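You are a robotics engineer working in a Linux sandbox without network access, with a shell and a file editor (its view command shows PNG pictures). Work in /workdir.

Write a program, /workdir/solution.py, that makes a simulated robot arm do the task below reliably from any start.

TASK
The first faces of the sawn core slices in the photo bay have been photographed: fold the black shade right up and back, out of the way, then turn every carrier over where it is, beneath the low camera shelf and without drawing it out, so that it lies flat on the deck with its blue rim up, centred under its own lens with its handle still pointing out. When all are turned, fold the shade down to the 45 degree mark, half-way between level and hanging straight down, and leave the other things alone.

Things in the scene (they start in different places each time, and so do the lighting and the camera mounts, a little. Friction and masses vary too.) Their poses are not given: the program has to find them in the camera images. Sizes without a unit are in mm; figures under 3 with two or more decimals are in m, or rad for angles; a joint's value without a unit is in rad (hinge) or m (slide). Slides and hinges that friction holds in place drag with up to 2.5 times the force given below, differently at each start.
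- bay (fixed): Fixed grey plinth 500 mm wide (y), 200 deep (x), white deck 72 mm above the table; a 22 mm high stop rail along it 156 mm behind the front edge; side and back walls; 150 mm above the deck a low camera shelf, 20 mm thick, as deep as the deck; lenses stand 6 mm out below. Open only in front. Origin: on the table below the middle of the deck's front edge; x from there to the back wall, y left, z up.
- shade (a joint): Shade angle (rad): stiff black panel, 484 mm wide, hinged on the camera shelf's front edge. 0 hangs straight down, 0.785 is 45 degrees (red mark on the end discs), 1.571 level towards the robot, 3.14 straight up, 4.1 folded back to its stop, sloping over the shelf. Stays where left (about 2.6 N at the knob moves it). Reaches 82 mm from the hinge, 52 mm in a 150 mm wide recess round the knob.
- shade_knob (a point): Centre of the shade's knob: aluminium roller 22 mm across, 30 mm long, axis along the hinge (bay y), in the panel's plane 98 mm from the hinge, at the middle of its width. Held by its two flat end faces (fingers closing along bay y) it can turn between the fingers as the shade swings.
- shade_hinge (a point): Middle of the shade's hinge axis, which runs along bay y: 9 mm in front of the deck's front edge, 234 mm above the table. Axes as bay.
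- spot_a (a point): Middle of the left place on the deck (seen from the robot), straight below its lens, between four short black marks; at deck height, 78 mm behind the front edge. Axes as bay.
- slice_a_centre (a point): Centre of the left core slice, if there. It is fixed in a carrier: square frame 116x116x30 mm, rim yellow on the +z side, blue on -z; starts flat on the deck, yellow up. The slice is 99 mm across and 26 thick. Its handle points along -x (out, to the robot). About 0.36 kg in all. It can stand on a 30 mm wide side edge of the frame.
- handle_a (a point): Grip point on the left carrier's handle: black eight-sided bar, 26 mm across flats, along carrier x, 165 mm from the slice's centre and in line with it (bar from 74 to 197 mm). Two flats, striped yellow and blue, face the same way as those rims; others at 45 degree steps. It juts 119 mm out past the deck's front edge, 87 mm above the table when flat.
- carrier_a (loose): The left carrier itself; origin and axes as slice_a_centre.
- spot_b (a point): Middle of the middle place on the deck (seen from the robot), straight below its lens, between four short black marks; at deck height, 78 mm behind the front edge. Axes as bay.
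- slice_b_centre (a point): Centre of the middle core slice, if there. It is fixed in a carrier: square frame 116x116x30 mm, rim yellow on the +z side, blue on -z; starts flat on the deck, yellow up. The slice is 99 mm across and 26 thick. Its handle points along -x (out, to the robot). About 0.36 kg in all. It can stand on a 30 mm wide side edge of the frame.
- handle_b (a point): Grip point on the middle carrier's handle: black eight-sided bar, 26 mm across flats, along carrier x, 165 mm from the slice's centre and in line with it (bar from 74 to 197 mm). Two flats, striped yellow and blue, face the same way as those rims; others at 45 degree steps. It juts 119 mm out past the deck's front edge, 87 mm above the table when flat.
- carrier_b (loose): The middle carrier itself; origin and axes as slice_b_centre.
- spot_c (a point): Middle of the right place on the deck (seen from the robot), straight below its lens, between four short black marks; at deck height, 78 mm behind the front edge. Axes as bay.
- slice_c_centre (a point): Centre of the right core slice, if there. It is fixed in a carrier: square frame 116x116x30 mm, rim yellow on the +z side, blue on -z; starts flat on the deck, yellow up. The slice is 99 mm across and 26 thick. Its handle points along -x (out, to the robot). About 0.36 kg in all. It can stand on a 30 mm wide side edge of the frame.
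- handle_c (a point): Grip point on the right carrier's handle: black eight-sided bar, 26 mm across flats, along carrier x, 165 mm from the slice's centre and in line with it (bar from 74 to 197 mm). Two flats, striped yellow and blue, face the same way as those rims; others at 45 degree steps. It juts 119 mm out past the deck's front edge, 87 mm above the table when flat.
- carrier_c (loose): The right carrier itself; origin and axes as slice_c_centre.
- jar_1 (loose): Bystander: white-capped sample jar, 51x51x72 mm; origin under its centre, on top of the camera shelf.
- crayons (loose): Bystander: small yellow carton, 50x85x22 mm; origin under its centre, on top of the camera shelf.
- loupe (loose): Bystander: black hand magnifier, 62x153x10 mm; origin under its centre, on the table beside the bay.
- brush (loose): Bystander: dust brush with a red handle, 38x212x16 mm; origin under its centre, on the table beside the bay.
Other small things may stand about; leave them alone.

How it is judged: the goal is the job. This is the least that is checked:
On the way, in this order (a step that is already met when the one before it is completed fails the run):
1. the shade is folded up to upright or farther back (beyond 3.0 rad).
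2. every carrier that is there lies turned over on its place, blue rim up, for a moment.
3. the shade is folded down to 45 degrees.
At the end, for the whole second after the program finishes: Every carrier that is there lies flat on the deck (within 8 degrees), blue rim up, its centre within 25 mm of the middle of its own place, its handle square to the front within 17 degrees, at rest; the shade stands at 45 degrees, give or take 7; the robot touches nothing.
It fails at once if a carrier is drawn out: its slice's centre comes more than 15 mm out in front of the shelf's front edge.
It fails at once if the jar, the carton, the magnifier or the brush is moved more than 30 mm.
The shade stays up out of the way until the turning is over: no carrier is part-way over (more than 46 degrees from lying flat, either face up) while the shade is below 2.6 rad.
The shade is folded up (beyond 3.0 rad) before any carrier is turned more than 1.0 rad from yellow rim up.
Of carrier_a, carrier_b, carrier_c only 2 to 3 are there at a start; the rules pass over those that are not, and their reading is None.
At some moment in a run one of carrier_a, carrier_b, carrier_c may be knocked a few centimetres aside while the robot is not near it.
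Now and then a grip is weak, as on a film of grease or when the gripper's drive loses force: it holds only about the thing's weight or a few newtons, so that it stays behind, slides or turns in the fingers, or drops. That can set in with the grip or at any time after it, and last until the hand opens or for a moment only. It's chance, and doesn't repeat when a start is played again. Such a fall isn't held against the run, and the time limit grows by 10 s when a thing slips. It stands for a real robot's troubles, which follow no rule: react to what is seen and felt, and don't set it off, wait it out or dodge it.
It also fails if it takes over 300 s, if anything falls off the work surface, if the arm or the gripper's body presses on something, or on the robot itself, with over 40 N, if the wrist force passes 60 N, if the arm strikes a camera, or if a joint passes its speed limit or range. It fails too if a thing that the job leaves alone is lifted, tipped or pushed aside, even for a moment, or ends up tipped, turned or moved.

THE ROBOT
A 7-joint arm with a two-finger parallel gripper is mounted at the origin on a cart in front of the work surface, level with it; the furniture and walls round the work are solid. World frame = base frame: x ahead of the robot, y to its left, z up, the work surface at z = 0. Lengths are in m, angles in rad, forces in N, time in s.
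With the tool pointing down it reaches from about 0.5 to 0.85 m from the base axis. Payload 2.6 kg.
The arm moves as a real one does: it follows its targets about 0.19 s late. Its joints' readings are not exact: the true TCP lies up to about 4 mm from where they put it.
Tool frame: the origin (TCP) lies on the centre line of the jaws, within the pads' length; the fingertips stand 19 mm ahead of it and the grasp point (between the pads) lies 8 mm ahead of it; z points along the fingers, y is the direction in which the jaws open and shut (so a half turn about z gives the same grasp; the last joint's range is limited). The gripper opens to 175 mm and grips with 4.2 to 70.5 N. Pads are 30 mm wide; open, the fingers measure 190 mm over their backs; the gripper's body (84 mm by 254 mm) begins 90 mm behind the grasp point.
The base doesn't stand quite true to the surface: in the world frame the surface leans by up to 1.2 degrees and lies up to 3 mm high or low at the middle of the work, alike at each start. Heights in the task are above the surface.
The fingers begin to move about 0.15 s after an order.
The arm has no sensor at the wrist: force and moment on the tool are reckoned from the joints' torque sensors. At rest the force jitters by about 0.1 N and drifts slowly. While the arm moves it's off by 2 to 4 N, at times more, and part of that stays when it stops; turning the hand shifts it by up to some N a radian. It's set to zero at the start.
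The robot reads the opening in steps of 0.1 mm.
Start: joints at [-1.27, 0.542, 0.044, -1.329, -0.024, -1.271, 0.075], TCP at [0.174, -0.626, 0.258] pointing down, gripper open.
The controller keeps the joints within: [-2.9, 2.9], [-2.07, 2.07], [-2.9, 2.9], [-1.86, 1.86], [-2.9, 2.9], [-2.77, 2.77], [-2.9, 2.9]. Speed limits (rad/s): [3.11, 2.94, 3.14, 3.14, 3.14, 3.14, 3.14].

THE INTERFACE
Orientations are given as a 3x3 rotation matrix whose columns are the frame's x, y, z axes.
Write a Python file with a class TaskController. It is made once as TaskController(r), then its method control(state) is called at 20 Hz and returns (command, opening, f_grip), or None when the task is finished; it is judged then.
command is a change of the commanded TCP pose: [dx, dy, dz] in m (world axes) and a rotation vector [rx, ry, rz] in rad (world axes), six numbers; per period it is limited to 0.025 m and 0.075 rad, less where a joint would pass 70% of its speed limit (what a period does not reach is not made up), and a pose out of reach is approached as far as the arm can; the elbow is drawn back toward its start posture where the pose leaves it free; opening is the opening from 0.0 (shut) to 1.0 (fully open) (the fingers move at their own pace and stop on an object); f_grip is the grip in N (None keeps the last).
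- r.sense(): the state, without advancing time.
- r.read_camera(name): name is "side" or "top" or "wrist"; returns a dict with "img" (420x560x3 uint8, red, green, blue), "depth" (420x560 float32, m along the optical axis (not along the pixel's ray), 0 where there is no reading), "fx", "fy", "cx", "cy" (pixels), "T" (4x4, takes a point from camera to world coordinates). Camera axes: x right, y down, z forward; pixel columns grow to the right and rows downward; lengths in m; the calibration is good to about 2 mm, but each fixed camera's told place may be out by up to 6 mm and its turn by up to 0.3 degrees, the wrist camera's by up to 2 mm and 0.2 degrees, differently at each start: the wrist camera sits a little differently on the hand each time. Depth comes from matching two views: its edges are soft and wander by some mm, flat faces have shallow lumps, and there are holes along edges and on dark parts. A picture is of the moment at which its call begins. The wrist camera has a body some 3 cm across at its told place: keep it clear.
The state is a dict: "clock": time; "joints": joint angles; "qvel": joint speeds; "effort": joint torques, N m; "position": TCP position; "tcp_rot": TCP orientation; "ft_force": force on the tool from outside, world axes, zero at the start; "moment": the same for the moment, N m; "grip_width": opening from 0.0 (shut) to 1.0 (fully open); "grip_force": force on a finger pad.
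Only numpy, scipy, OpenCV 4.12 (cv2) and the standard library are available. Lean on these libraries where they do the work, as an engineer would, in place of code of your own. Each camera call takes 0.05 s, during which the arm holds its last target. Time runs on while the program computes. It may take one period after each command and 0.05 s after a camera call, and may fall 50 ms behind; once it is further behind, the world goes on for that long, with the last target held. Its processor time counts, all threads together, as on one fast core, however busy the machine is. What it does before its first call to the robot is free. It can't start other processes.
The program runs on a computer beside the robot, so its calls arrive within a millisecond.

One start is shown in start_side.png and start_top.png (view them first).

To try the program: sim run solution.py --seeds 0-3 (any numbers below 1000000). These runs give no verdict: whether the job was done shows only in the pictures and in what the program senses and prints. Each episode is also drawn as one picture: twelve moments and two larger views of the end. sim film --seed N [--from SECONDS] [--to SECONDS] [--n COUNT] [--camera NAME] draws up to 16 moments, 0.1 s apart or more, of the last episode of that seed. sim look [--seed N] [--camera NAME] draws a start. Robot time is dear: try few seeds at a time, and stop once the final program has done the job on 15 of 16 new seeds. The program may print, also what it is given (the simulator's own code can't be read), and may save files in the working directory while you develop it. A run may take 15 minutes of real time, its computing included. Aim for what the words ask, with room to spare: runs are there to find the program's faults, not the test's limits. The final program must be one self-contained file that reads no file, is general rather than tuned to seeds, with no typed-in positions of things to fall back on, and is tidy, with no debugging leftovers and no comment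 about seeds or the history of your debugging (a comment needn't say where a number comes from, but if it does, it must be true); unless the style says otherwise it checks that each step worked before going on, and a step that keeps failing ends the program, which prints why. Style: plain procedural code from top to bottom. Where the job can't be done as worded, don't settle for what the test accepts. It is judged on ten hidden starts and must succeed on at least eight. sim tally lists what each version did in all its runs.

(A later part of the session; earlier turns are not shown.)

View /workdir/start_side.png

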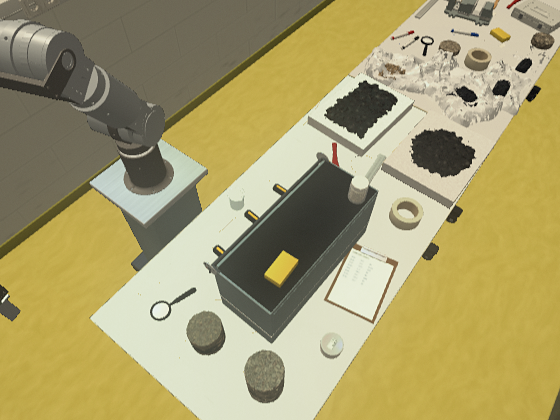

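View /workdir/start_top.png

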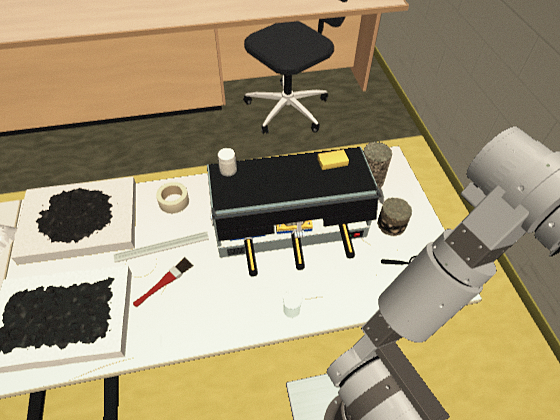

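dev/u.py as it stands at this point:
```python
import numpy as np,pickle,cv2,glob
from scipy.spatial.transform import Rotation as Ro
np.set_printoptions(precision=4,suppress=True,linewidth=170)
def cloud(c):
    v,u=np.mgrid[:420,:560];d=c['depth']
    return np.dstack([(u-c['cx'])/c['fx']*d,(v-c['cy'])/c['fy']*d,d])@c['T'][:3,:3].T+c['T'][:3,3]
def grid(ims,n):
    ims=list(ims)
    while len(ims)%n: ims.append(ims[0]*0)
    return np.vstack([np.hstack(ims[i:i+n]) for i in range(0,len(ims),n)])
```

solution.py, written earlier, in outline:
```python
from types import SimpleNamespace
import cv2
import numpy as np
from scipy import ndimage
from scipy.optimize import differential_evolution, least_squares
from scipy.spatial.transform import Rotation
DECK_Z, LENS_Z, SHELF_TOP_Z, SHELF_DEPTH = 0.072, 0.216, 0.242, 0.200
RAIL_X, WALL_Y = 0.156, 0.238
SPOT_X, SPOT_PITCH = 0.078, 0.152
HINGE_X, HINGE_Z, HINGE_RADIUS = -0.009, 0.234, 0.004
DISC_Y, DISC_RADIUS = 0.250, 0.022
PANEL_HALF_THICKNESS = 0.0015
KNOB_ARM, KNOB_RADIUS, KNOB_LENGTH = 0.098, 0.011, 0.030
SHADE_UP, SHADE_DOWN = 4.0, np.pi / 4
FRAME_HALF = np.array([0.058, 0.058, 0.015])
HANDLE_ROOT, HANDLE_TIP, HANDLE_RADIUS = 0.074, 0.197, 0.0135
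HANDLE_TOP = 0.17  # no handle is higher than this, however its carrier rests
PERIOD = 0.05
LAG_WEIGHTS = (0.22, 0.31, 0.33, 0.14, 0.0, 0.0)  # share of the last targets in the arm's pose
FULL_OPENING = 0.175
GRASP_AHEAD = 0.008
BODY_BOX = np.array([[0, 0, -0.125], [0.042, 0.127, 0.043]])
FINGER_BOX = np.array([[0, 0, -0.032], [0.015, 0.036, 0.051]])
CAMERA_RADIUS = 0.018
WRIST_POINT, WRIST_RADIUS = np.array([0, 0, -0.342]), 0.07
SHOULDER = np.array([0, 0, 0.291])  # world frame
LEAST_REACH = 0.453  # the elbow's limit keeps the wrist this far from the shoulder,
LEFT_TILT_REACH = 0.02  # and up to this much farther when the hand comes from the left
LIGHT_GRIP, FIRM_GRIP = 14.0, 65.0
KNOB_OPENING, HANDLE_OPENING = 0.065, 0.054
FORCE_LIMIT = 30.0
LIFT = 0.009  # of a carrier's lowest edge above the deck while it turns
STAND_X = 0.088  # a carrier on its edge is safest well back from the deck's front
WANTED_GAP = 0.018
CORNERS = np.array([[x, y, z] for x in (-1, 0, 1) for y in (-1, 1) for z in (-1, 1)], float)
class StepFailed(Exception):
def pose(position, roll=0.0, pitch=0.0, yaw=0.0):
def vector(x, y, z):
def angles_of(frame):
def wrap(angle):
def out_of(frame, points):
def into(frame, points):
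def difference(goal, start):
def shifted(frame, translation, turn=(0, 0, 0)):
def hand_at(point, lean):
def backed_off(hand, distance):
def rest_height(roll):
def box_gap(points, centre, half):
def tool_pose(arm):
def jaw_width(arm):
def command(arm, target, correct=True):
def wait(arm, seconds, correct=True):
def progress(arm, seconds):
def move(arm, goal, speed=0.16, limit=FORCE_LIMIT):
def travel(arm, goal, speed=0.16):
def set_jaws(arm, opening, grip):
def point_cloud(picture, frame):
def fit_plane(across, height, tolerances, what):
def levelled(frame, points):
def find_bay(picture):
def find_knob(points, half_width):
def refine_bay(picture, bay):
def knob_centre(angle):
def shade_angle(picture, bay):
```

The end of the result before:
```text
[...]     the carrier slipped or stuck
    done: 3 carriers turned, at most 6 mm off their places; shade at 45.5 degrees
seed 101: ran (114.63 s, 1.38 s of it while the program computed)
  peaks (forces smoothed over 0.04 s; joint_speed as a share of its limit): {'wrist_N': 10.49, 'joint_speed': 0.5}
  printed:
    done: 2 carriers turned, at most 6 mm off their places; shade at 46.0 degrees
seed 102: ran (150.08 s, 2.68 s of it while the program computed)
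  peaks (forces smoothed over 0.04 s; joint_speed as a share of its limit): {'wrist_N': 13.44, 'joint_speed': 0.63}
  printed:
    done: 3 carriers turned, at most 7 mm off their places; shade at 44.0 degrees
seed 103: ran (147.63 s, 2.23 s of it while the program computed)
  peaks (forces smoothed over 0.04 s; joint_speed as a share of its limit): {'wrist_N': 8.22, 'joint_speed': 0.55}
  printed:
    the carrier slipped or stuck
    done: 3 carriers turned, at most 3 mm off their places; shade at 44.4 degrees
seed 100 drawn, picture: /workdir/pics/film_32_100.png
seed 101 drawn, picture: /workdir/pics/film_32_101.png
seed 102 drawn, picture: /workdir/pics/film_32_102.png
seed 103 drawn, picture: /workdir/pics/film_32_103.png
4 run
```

```bash
cd /workdir; sim run solution.py --seeds 104-107 | grep -v drawn; cd dev; cat > e.py <<'E'
from u import *
import sys
ims=[]
for s in range(int(sys.argv[1]),int(sys.argv[2])+1):
    im=cv2.resize(cv2.imread(sorted(glob.glob('../pics/film_*_%d.png'%s))[-1])[675:],None,fx=.75,fy=.75,interpolation=cv2.INTER_AREA);cv2.putText(im,str(s),(10,320),0,1,(0,0,255),2);ims.append(im)
cv2.imwrite('o.png',grid(ims,2))
E
python3 e.py 100 107
```

View /workdir/dev/o.png

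```text
seed 104: ran (149.07 s, 2.52 s of it while the program computed)
  peaks (forces smoothed over 0.04 s; joint_speed as a share of its limit): {'wrist_N': 14.42, 'joint_speed': 0.61}
  printed:
    done: 3 carriers turned, at most 4 mm off their places; shade at 43.5 degrees
seed 105: ran (147.43 s, 2.53 s of it while the program computed)
  peaks (forces smoothed over 0.04 s; joint_speed as a share of its limit): {'wrist_N': 11.87, 'joint_speed': 0.49}
  printed:
    the carrier slipped or stuck
    done: 3 carriers turned, at most 7 mm off their places; shade at 45.5 degrees
seed 106: ran (125.7 s, 2.0 s of it while the program computed)
  peaks (forces smoothed over 0.04 s; joint_speed as a share of its limit): {'wrist_N': 8.99, 'joint_speed': 0.53}
  printed:
    the carrier slipped or stuck
    done: 2 carriers turned, at most 5 mm off their places; shade at 45.3 degrees
seed 107: ran (113.18 s, 1.13 s of it while the program computed)
  peaks (forces smoothed over 0.04 s; joint_speed as a share of its limit): {'wrist_N': 10.33, 'joint_speed': 0.53}
  printed:
    done: 2 carriers turned, at most 7 mm off their places; shade at 44.3 degrees
4 run
```

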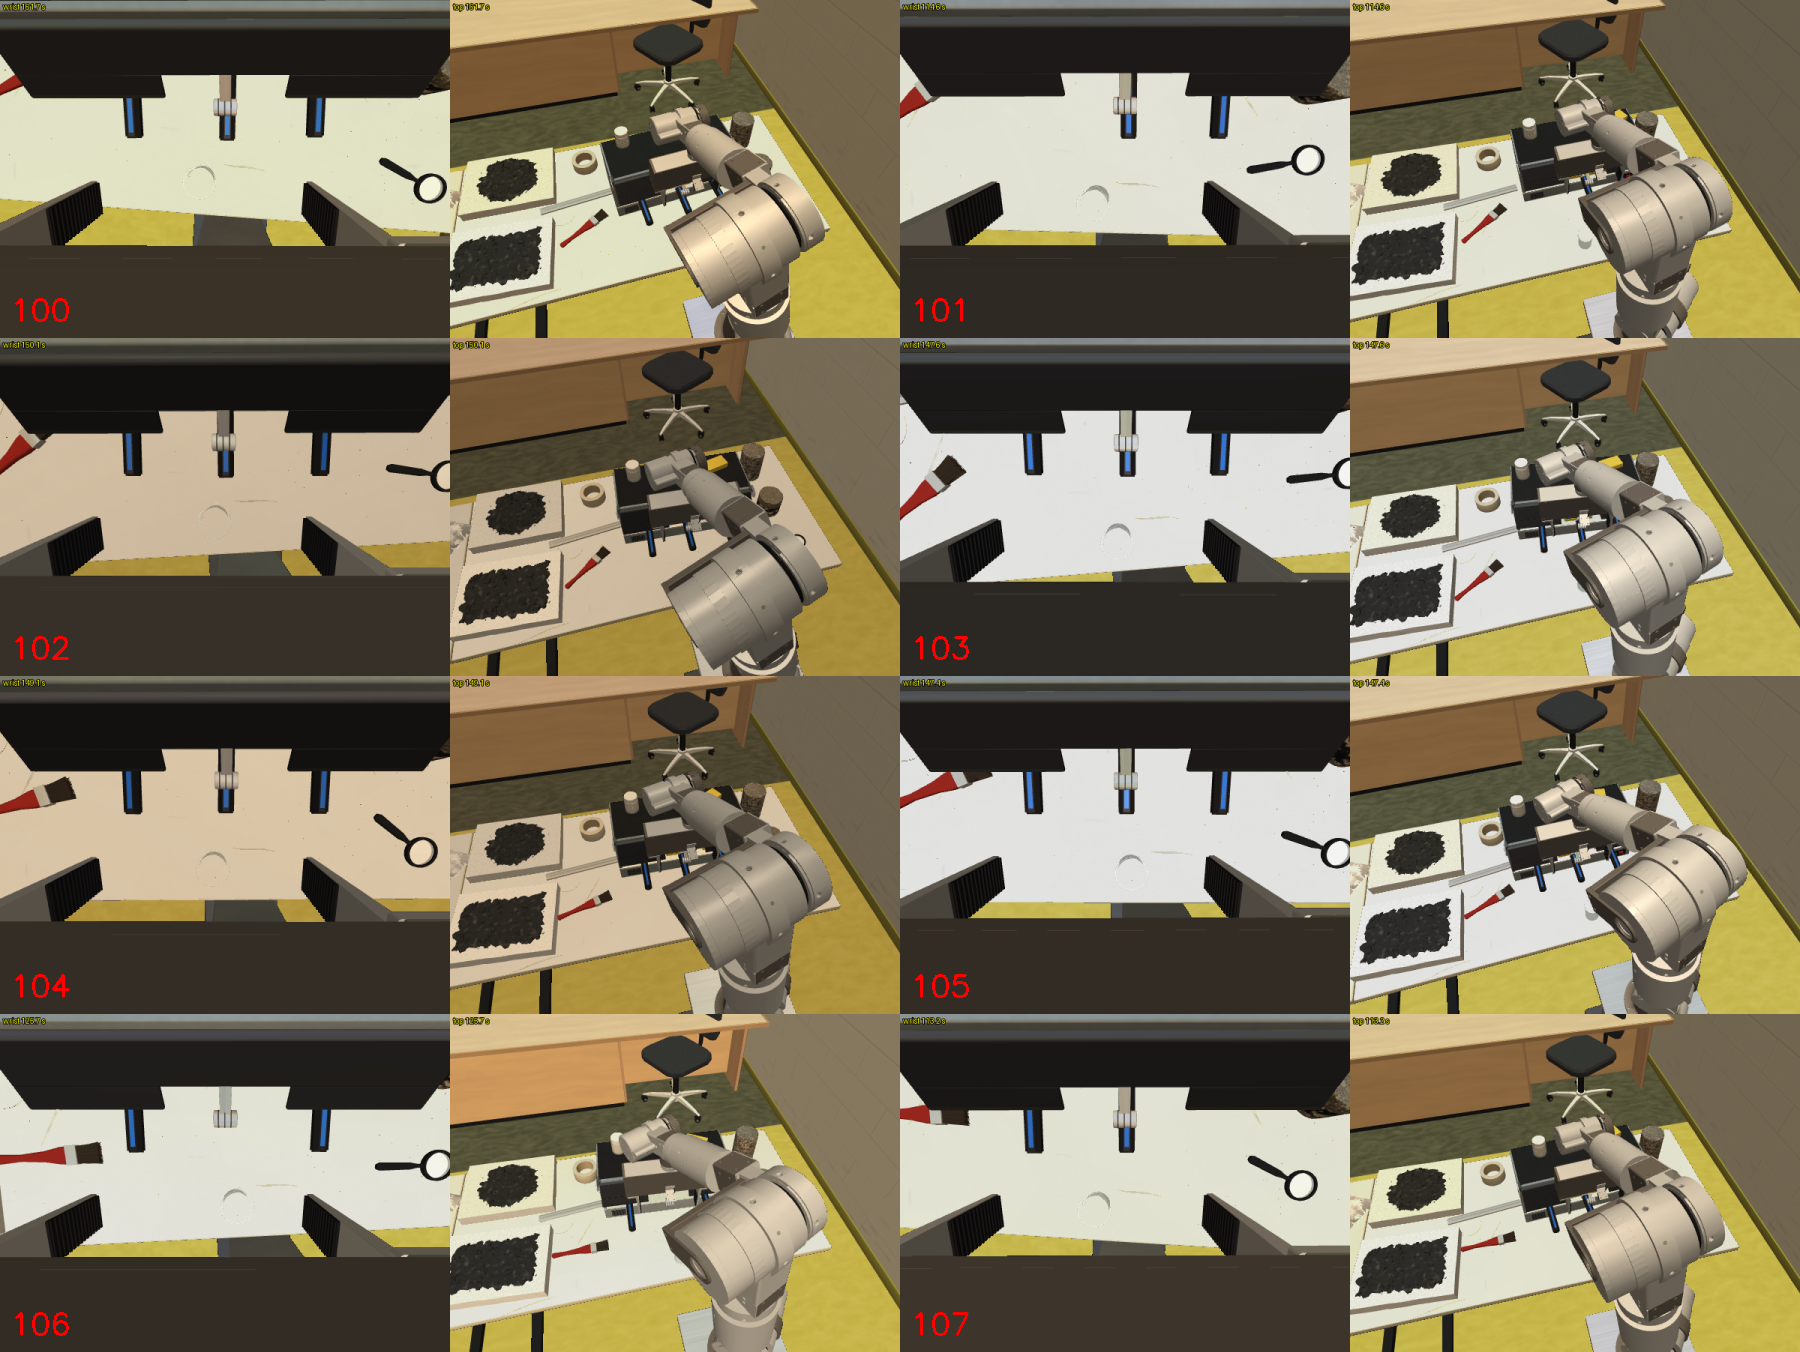

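```bash
cd /workdir; sim run solution.py --seeds 108-111 | grep -v drawn; sim run solution.py --seeds 112-115 | grep -v drawn; cd dev; python3 e.py 108 115; python3 - <<'E'
import sys;sys.path.insert(0,'..')
from u import *
import solution as S
for f in sorted(glob.glob('r/*.pkl')):
    B,P,L=pickle.load(open(f,'rb'));p=P[2];c=(p['T'][:3,3]-p['st']['position'])@p['st']['tcp_rot']
    C=S.into(B,np.array([s['position']+s['tcp_rot']@c for s,_ in L[140:]]));i=abs(C[:,1])<.26
    d=np.hypot(np.maximum(np.hypot(C[:,0]+.009,C[:,2]-.234)-.022,0),abs(C[:,1])-.25)
    Q=np.abs([s['joints'] for s,_ in L]).max(0)
    print(f,'cam gap mm',round(1e3*(S.front_gap(C[i],4.).min()-.015)),round(1e3*(d.min()-.015)),Q.round(2))
ims=[]
for s in range(100,116):
    im=cv2.imread(sorted(glob.glob('../pics/film_*_%d.png'%s))[-1]);a,b=im[:225,:300],im[450:675,900:]
    ims.append(cv2.resize(cv2.add(cv2.absdiff(a,b)*np.uint8(1),a//6)[40:,40:260],None,fx=2,fy=2))
cv2.imwrite('o1.png',cv2.convertScaleAbs(grid(ims,4),alpha=2))
E
cd ..; sim tally | tail -20
```

View /workdir/dev/o.png

View /workdir/dev/o1.png

```text
seed 108: ran (150.12 s, 2.97 s of it while the program computed)
  peaks (forces smoothed over 0.04 s; joint_speed as a share of its limit): {'wrist_N': 14.86, 'joint_speed': 0.63}
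  printed:
    done: 3 carriers turned, at most 3 mm off their places; shade at 44.8 degrees
seed 109: ran (114.54 s, 1.04 s of it while the program computed)
  peaks (forces smoothed over 0.04 s; joint_speed as a share of its limit): {'wrist_N': 15.44, 'joint_speed': 0.51}
  printed:
    done: 2 carriers turned, at most 8 mm off their places; shade at 44.9 degrees
seed 110: ran (150.1 s, 2.35 s of it while the program computed)
  peaks (forces smoothed over 0.04 s; joint_speed as a share of its limit): {'wrist_N': 17.15, 'joint_speed': 0.64}
  printed:
    done: 3 carriers turned, at most 4 mm off their places; shade at 44.1 degrees
seed 111: ran (161.98 s, 2.33 s of it while the program computed)
  peaks (forces smoothed over 0.04 s; joint_speed as a share of its limit): {'wrist_N': 12.77, 'joint_speed': 0.64}
  printed:
    the carrier slipped or stuck
    done: 3 carriers turned, at most 4 mm off their places; shade at 44.6 degrees
4 run
seed 112: ran (159.2 s, 3.4 s of it while the program computed)
  peaks (forces smoothed over 0.04 s; joint_speed as a share of its limit): {'wrist_N': 9.63, 'joint_speed': 0.5}
  printed:
    the carrier slipped or stuck
    done: 3 carriers turned, at most 12 mm off their places; shade at 45.8 degrees
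seed 113: ran (148.85 s, 2.3 s of it while the program computed)
  peaks (forces smoothed over 0.04 s; joint_speed as a share of its limit): {'wrist_N': 13.31, 'joint_speed': 0.63}
  printed:
    the carrier slipped or stuck
    done: 3 carriers turned, at most 5 mm off their places; shade at 44.3 degrees
seed 114: ran (113.14 s, 1.19 s of it while the program computed)
  peaks (forces smoothed over 0.04 s; joint_speed as a share of its limit): {'wrist_N': 10.92, 'joint_speed': 0.48}
  printed:
    done: 2 carriers turned, at most 6 mm off their places; shade at 44.9 degrees
seed 115: ran (146.07 s, 1.97 s of it while the program computed)
  peaks (forces smoothed over 0.04 s; joint_speed as a share of its limit): {'wrist_N': 9.03, 'joint_speed': 0.52}
  printed:
    done: 3 carriers turned, at most 5 mm off their places; shade at 45.4 degrees
4 run
r/092763.pkl cam gap mm 19 20 [1.29 1.18 1.29 1.86 1.42 1.74 1.27]
r/092888.pkl cam gap mm 15 14 [1.52 1.53 1.63 1.86 1.18 1.95 1.33]
r/097786.pkl cam gap mm 17 22 [1.58 1.33 1.59 1.86 1.2  1.8  1.32]
r/245944.pkl cam gap mm 11 12 [1.44 1.52 1.76 1.86 1.44 1.97 1.37]
r/276620.pkl cam gap mm 18 23 [1.52 1.27 1.35 1.86 1.22 1.75 1.29]
r/291169.pkl cam gap mm 15 13 [1.42 1.33 1.43 1.86 1.38 1.8  1.32]
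r/329972.pkl cam gap mm 15 21 [1.36 1.42 1.68 1.86 1.09 1.74 1.27]
r/352413.pkl cam gap mm 18 23 [1.46 1.39 1.3  1.86 1.13 1.72 1.29]
r/387352.pkl cam gap mm 25 19 [1.4  1.5  1.45 1.86 1.42 1.82 1.37]
version 1, dev/p1.py: 1 runs, on seeds 0; peak wrist force 2 N, highest fall 0 mm, largest shift of a thing to be left alone 1 mm
version 2, dev/p2.py: 12 runs, on seeds 0-11; peak wrist force 0 N, highest fall 0 mm, largest shift of a thing to be left alone 1 mm
version 3, dev/p3.py: 1 runs, on seeds 2; peak wrist force 3 N, highest fall 0 mm, largest shift of a thing to be left alone 1 mm
version 4, dev/p4.py: 1 runs, on seeds 2; peak wrist force 44 N, highest fall 0 mm, largest shift of a thing to be left alone 1 mm
version 5, dev/dbg.py: 1 runs, on seeds 2; peak wrist force 11 N, highest fall 0 mm, largest shift of a thing to be left alone 1 mm
version 6, dev/dbg.py: 4 runs, on seeds 3,8-9,11; peak wrist force 27 N, highest fall 24 mm, largest shift of a thing to be left alone 0 mm
version 7, dev/dbg.py: 4 runs, on seeds 6-7,9,12; peak wrist force 12 N, highest fall 0 mm, largest shift of a thing to be left alone 1 mm
version 8, dev/dbg.py: 4 runs, on seeds 2,9,12-13; peak wrist force 16 N, highest fall 2 mm, largest shift of a thing to be left alone 1 mm
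version 9, solution.py as it stands: 16 runs, on seeds 100-115; peak wrist force 17 N, highest fall 2 mm, largest shift of a thing to be left alone 1 mm
```

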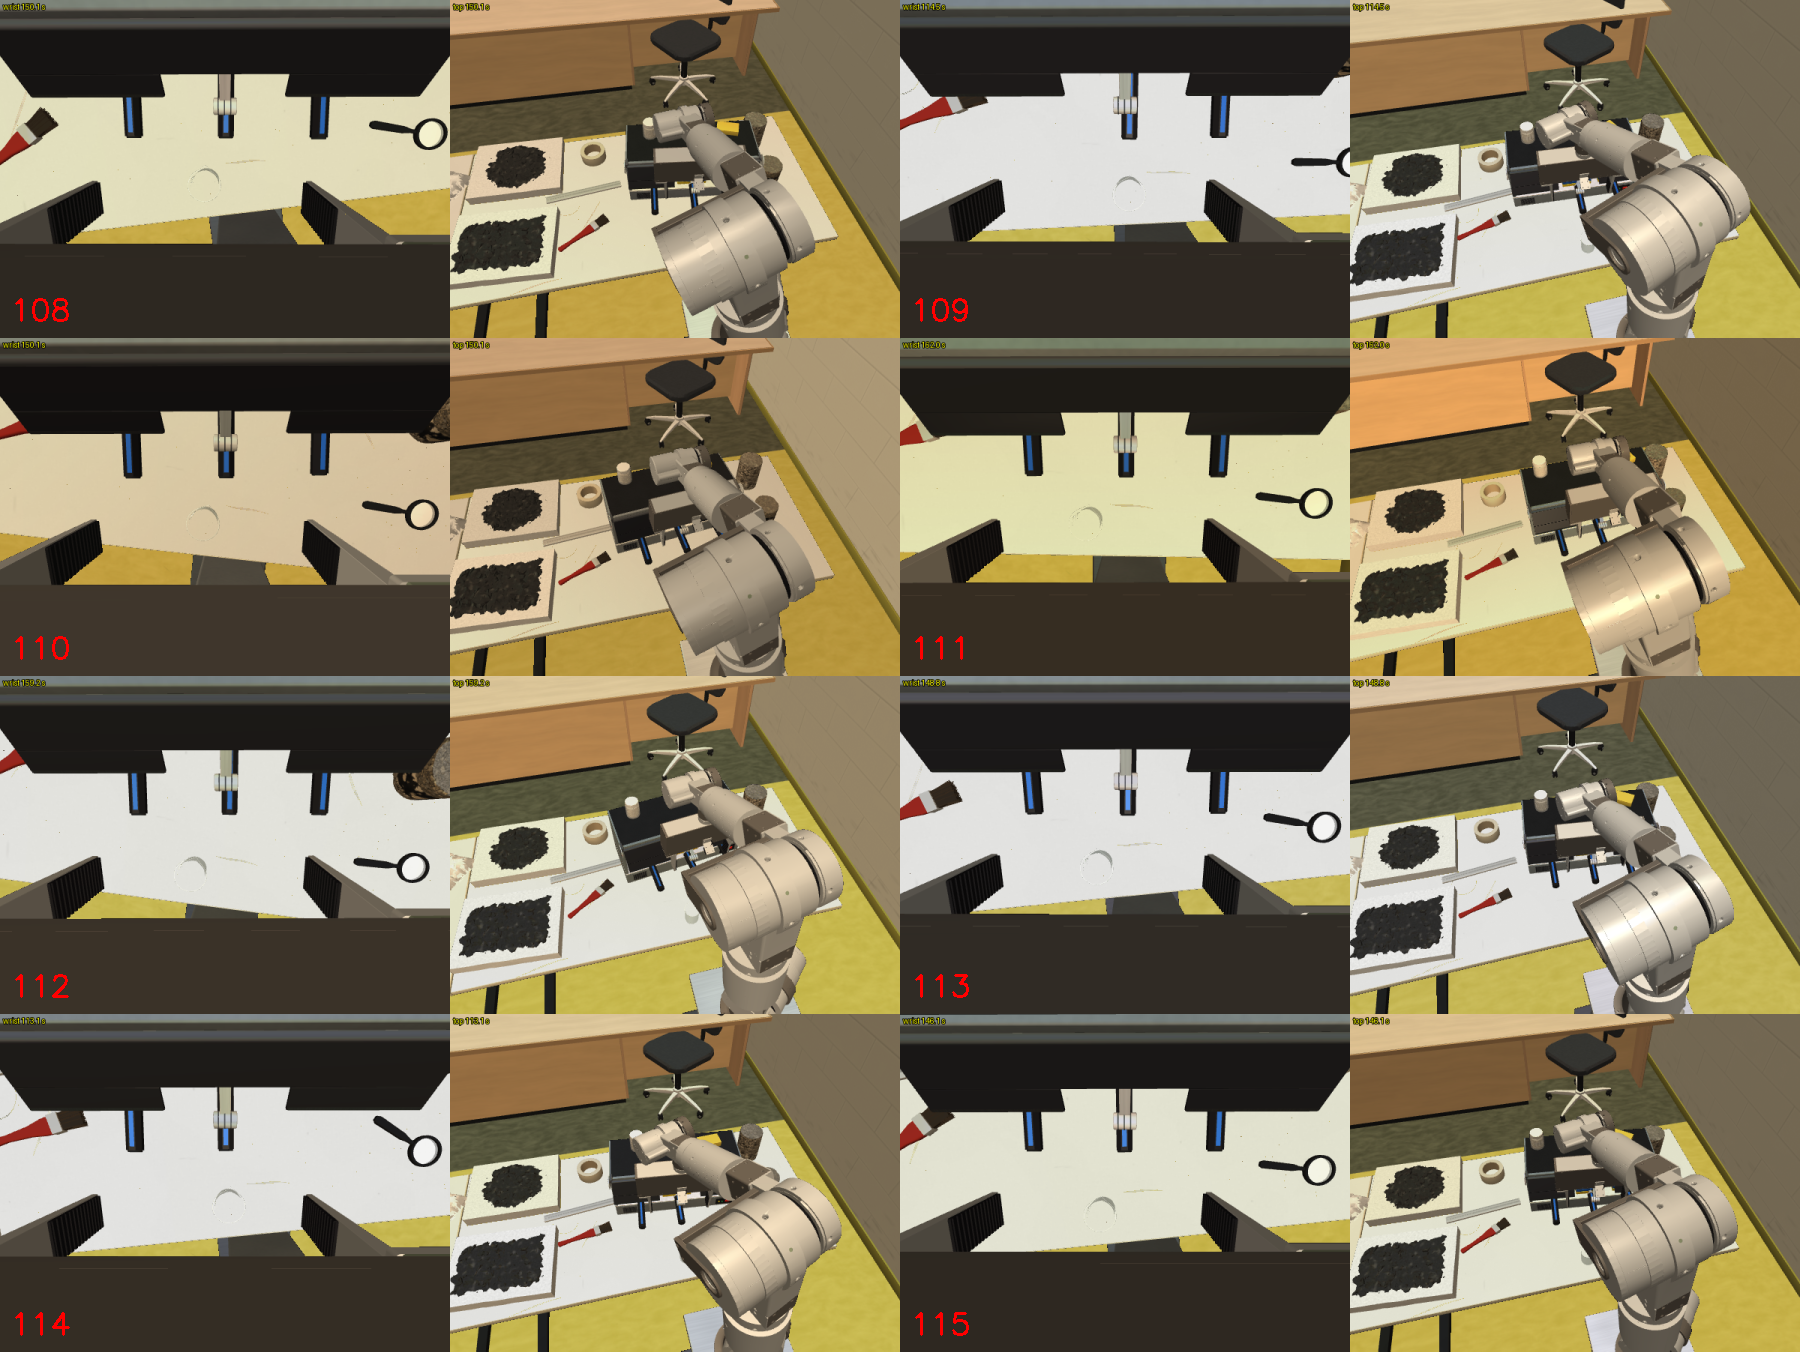

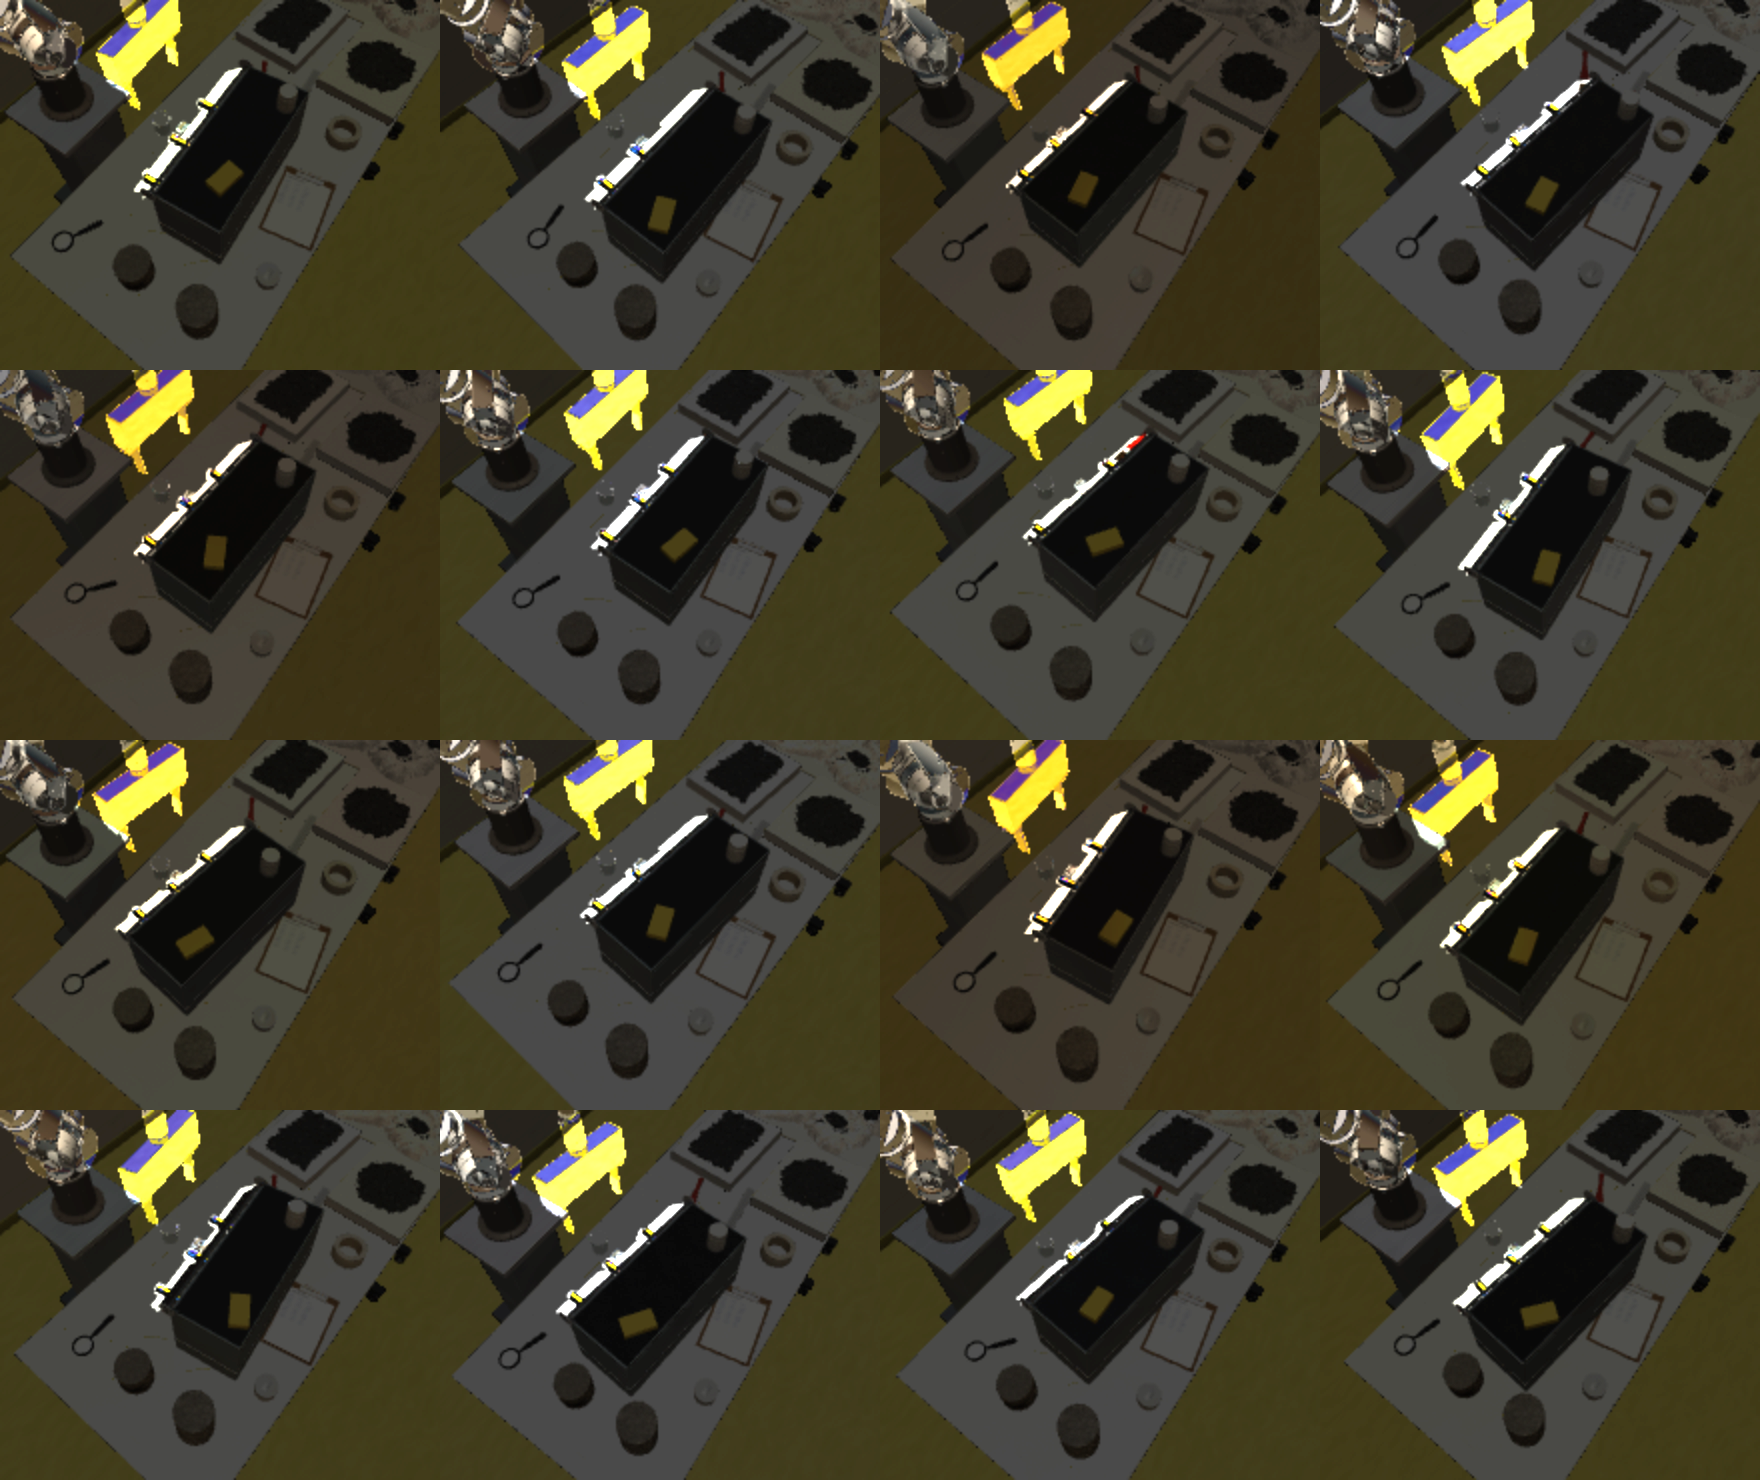

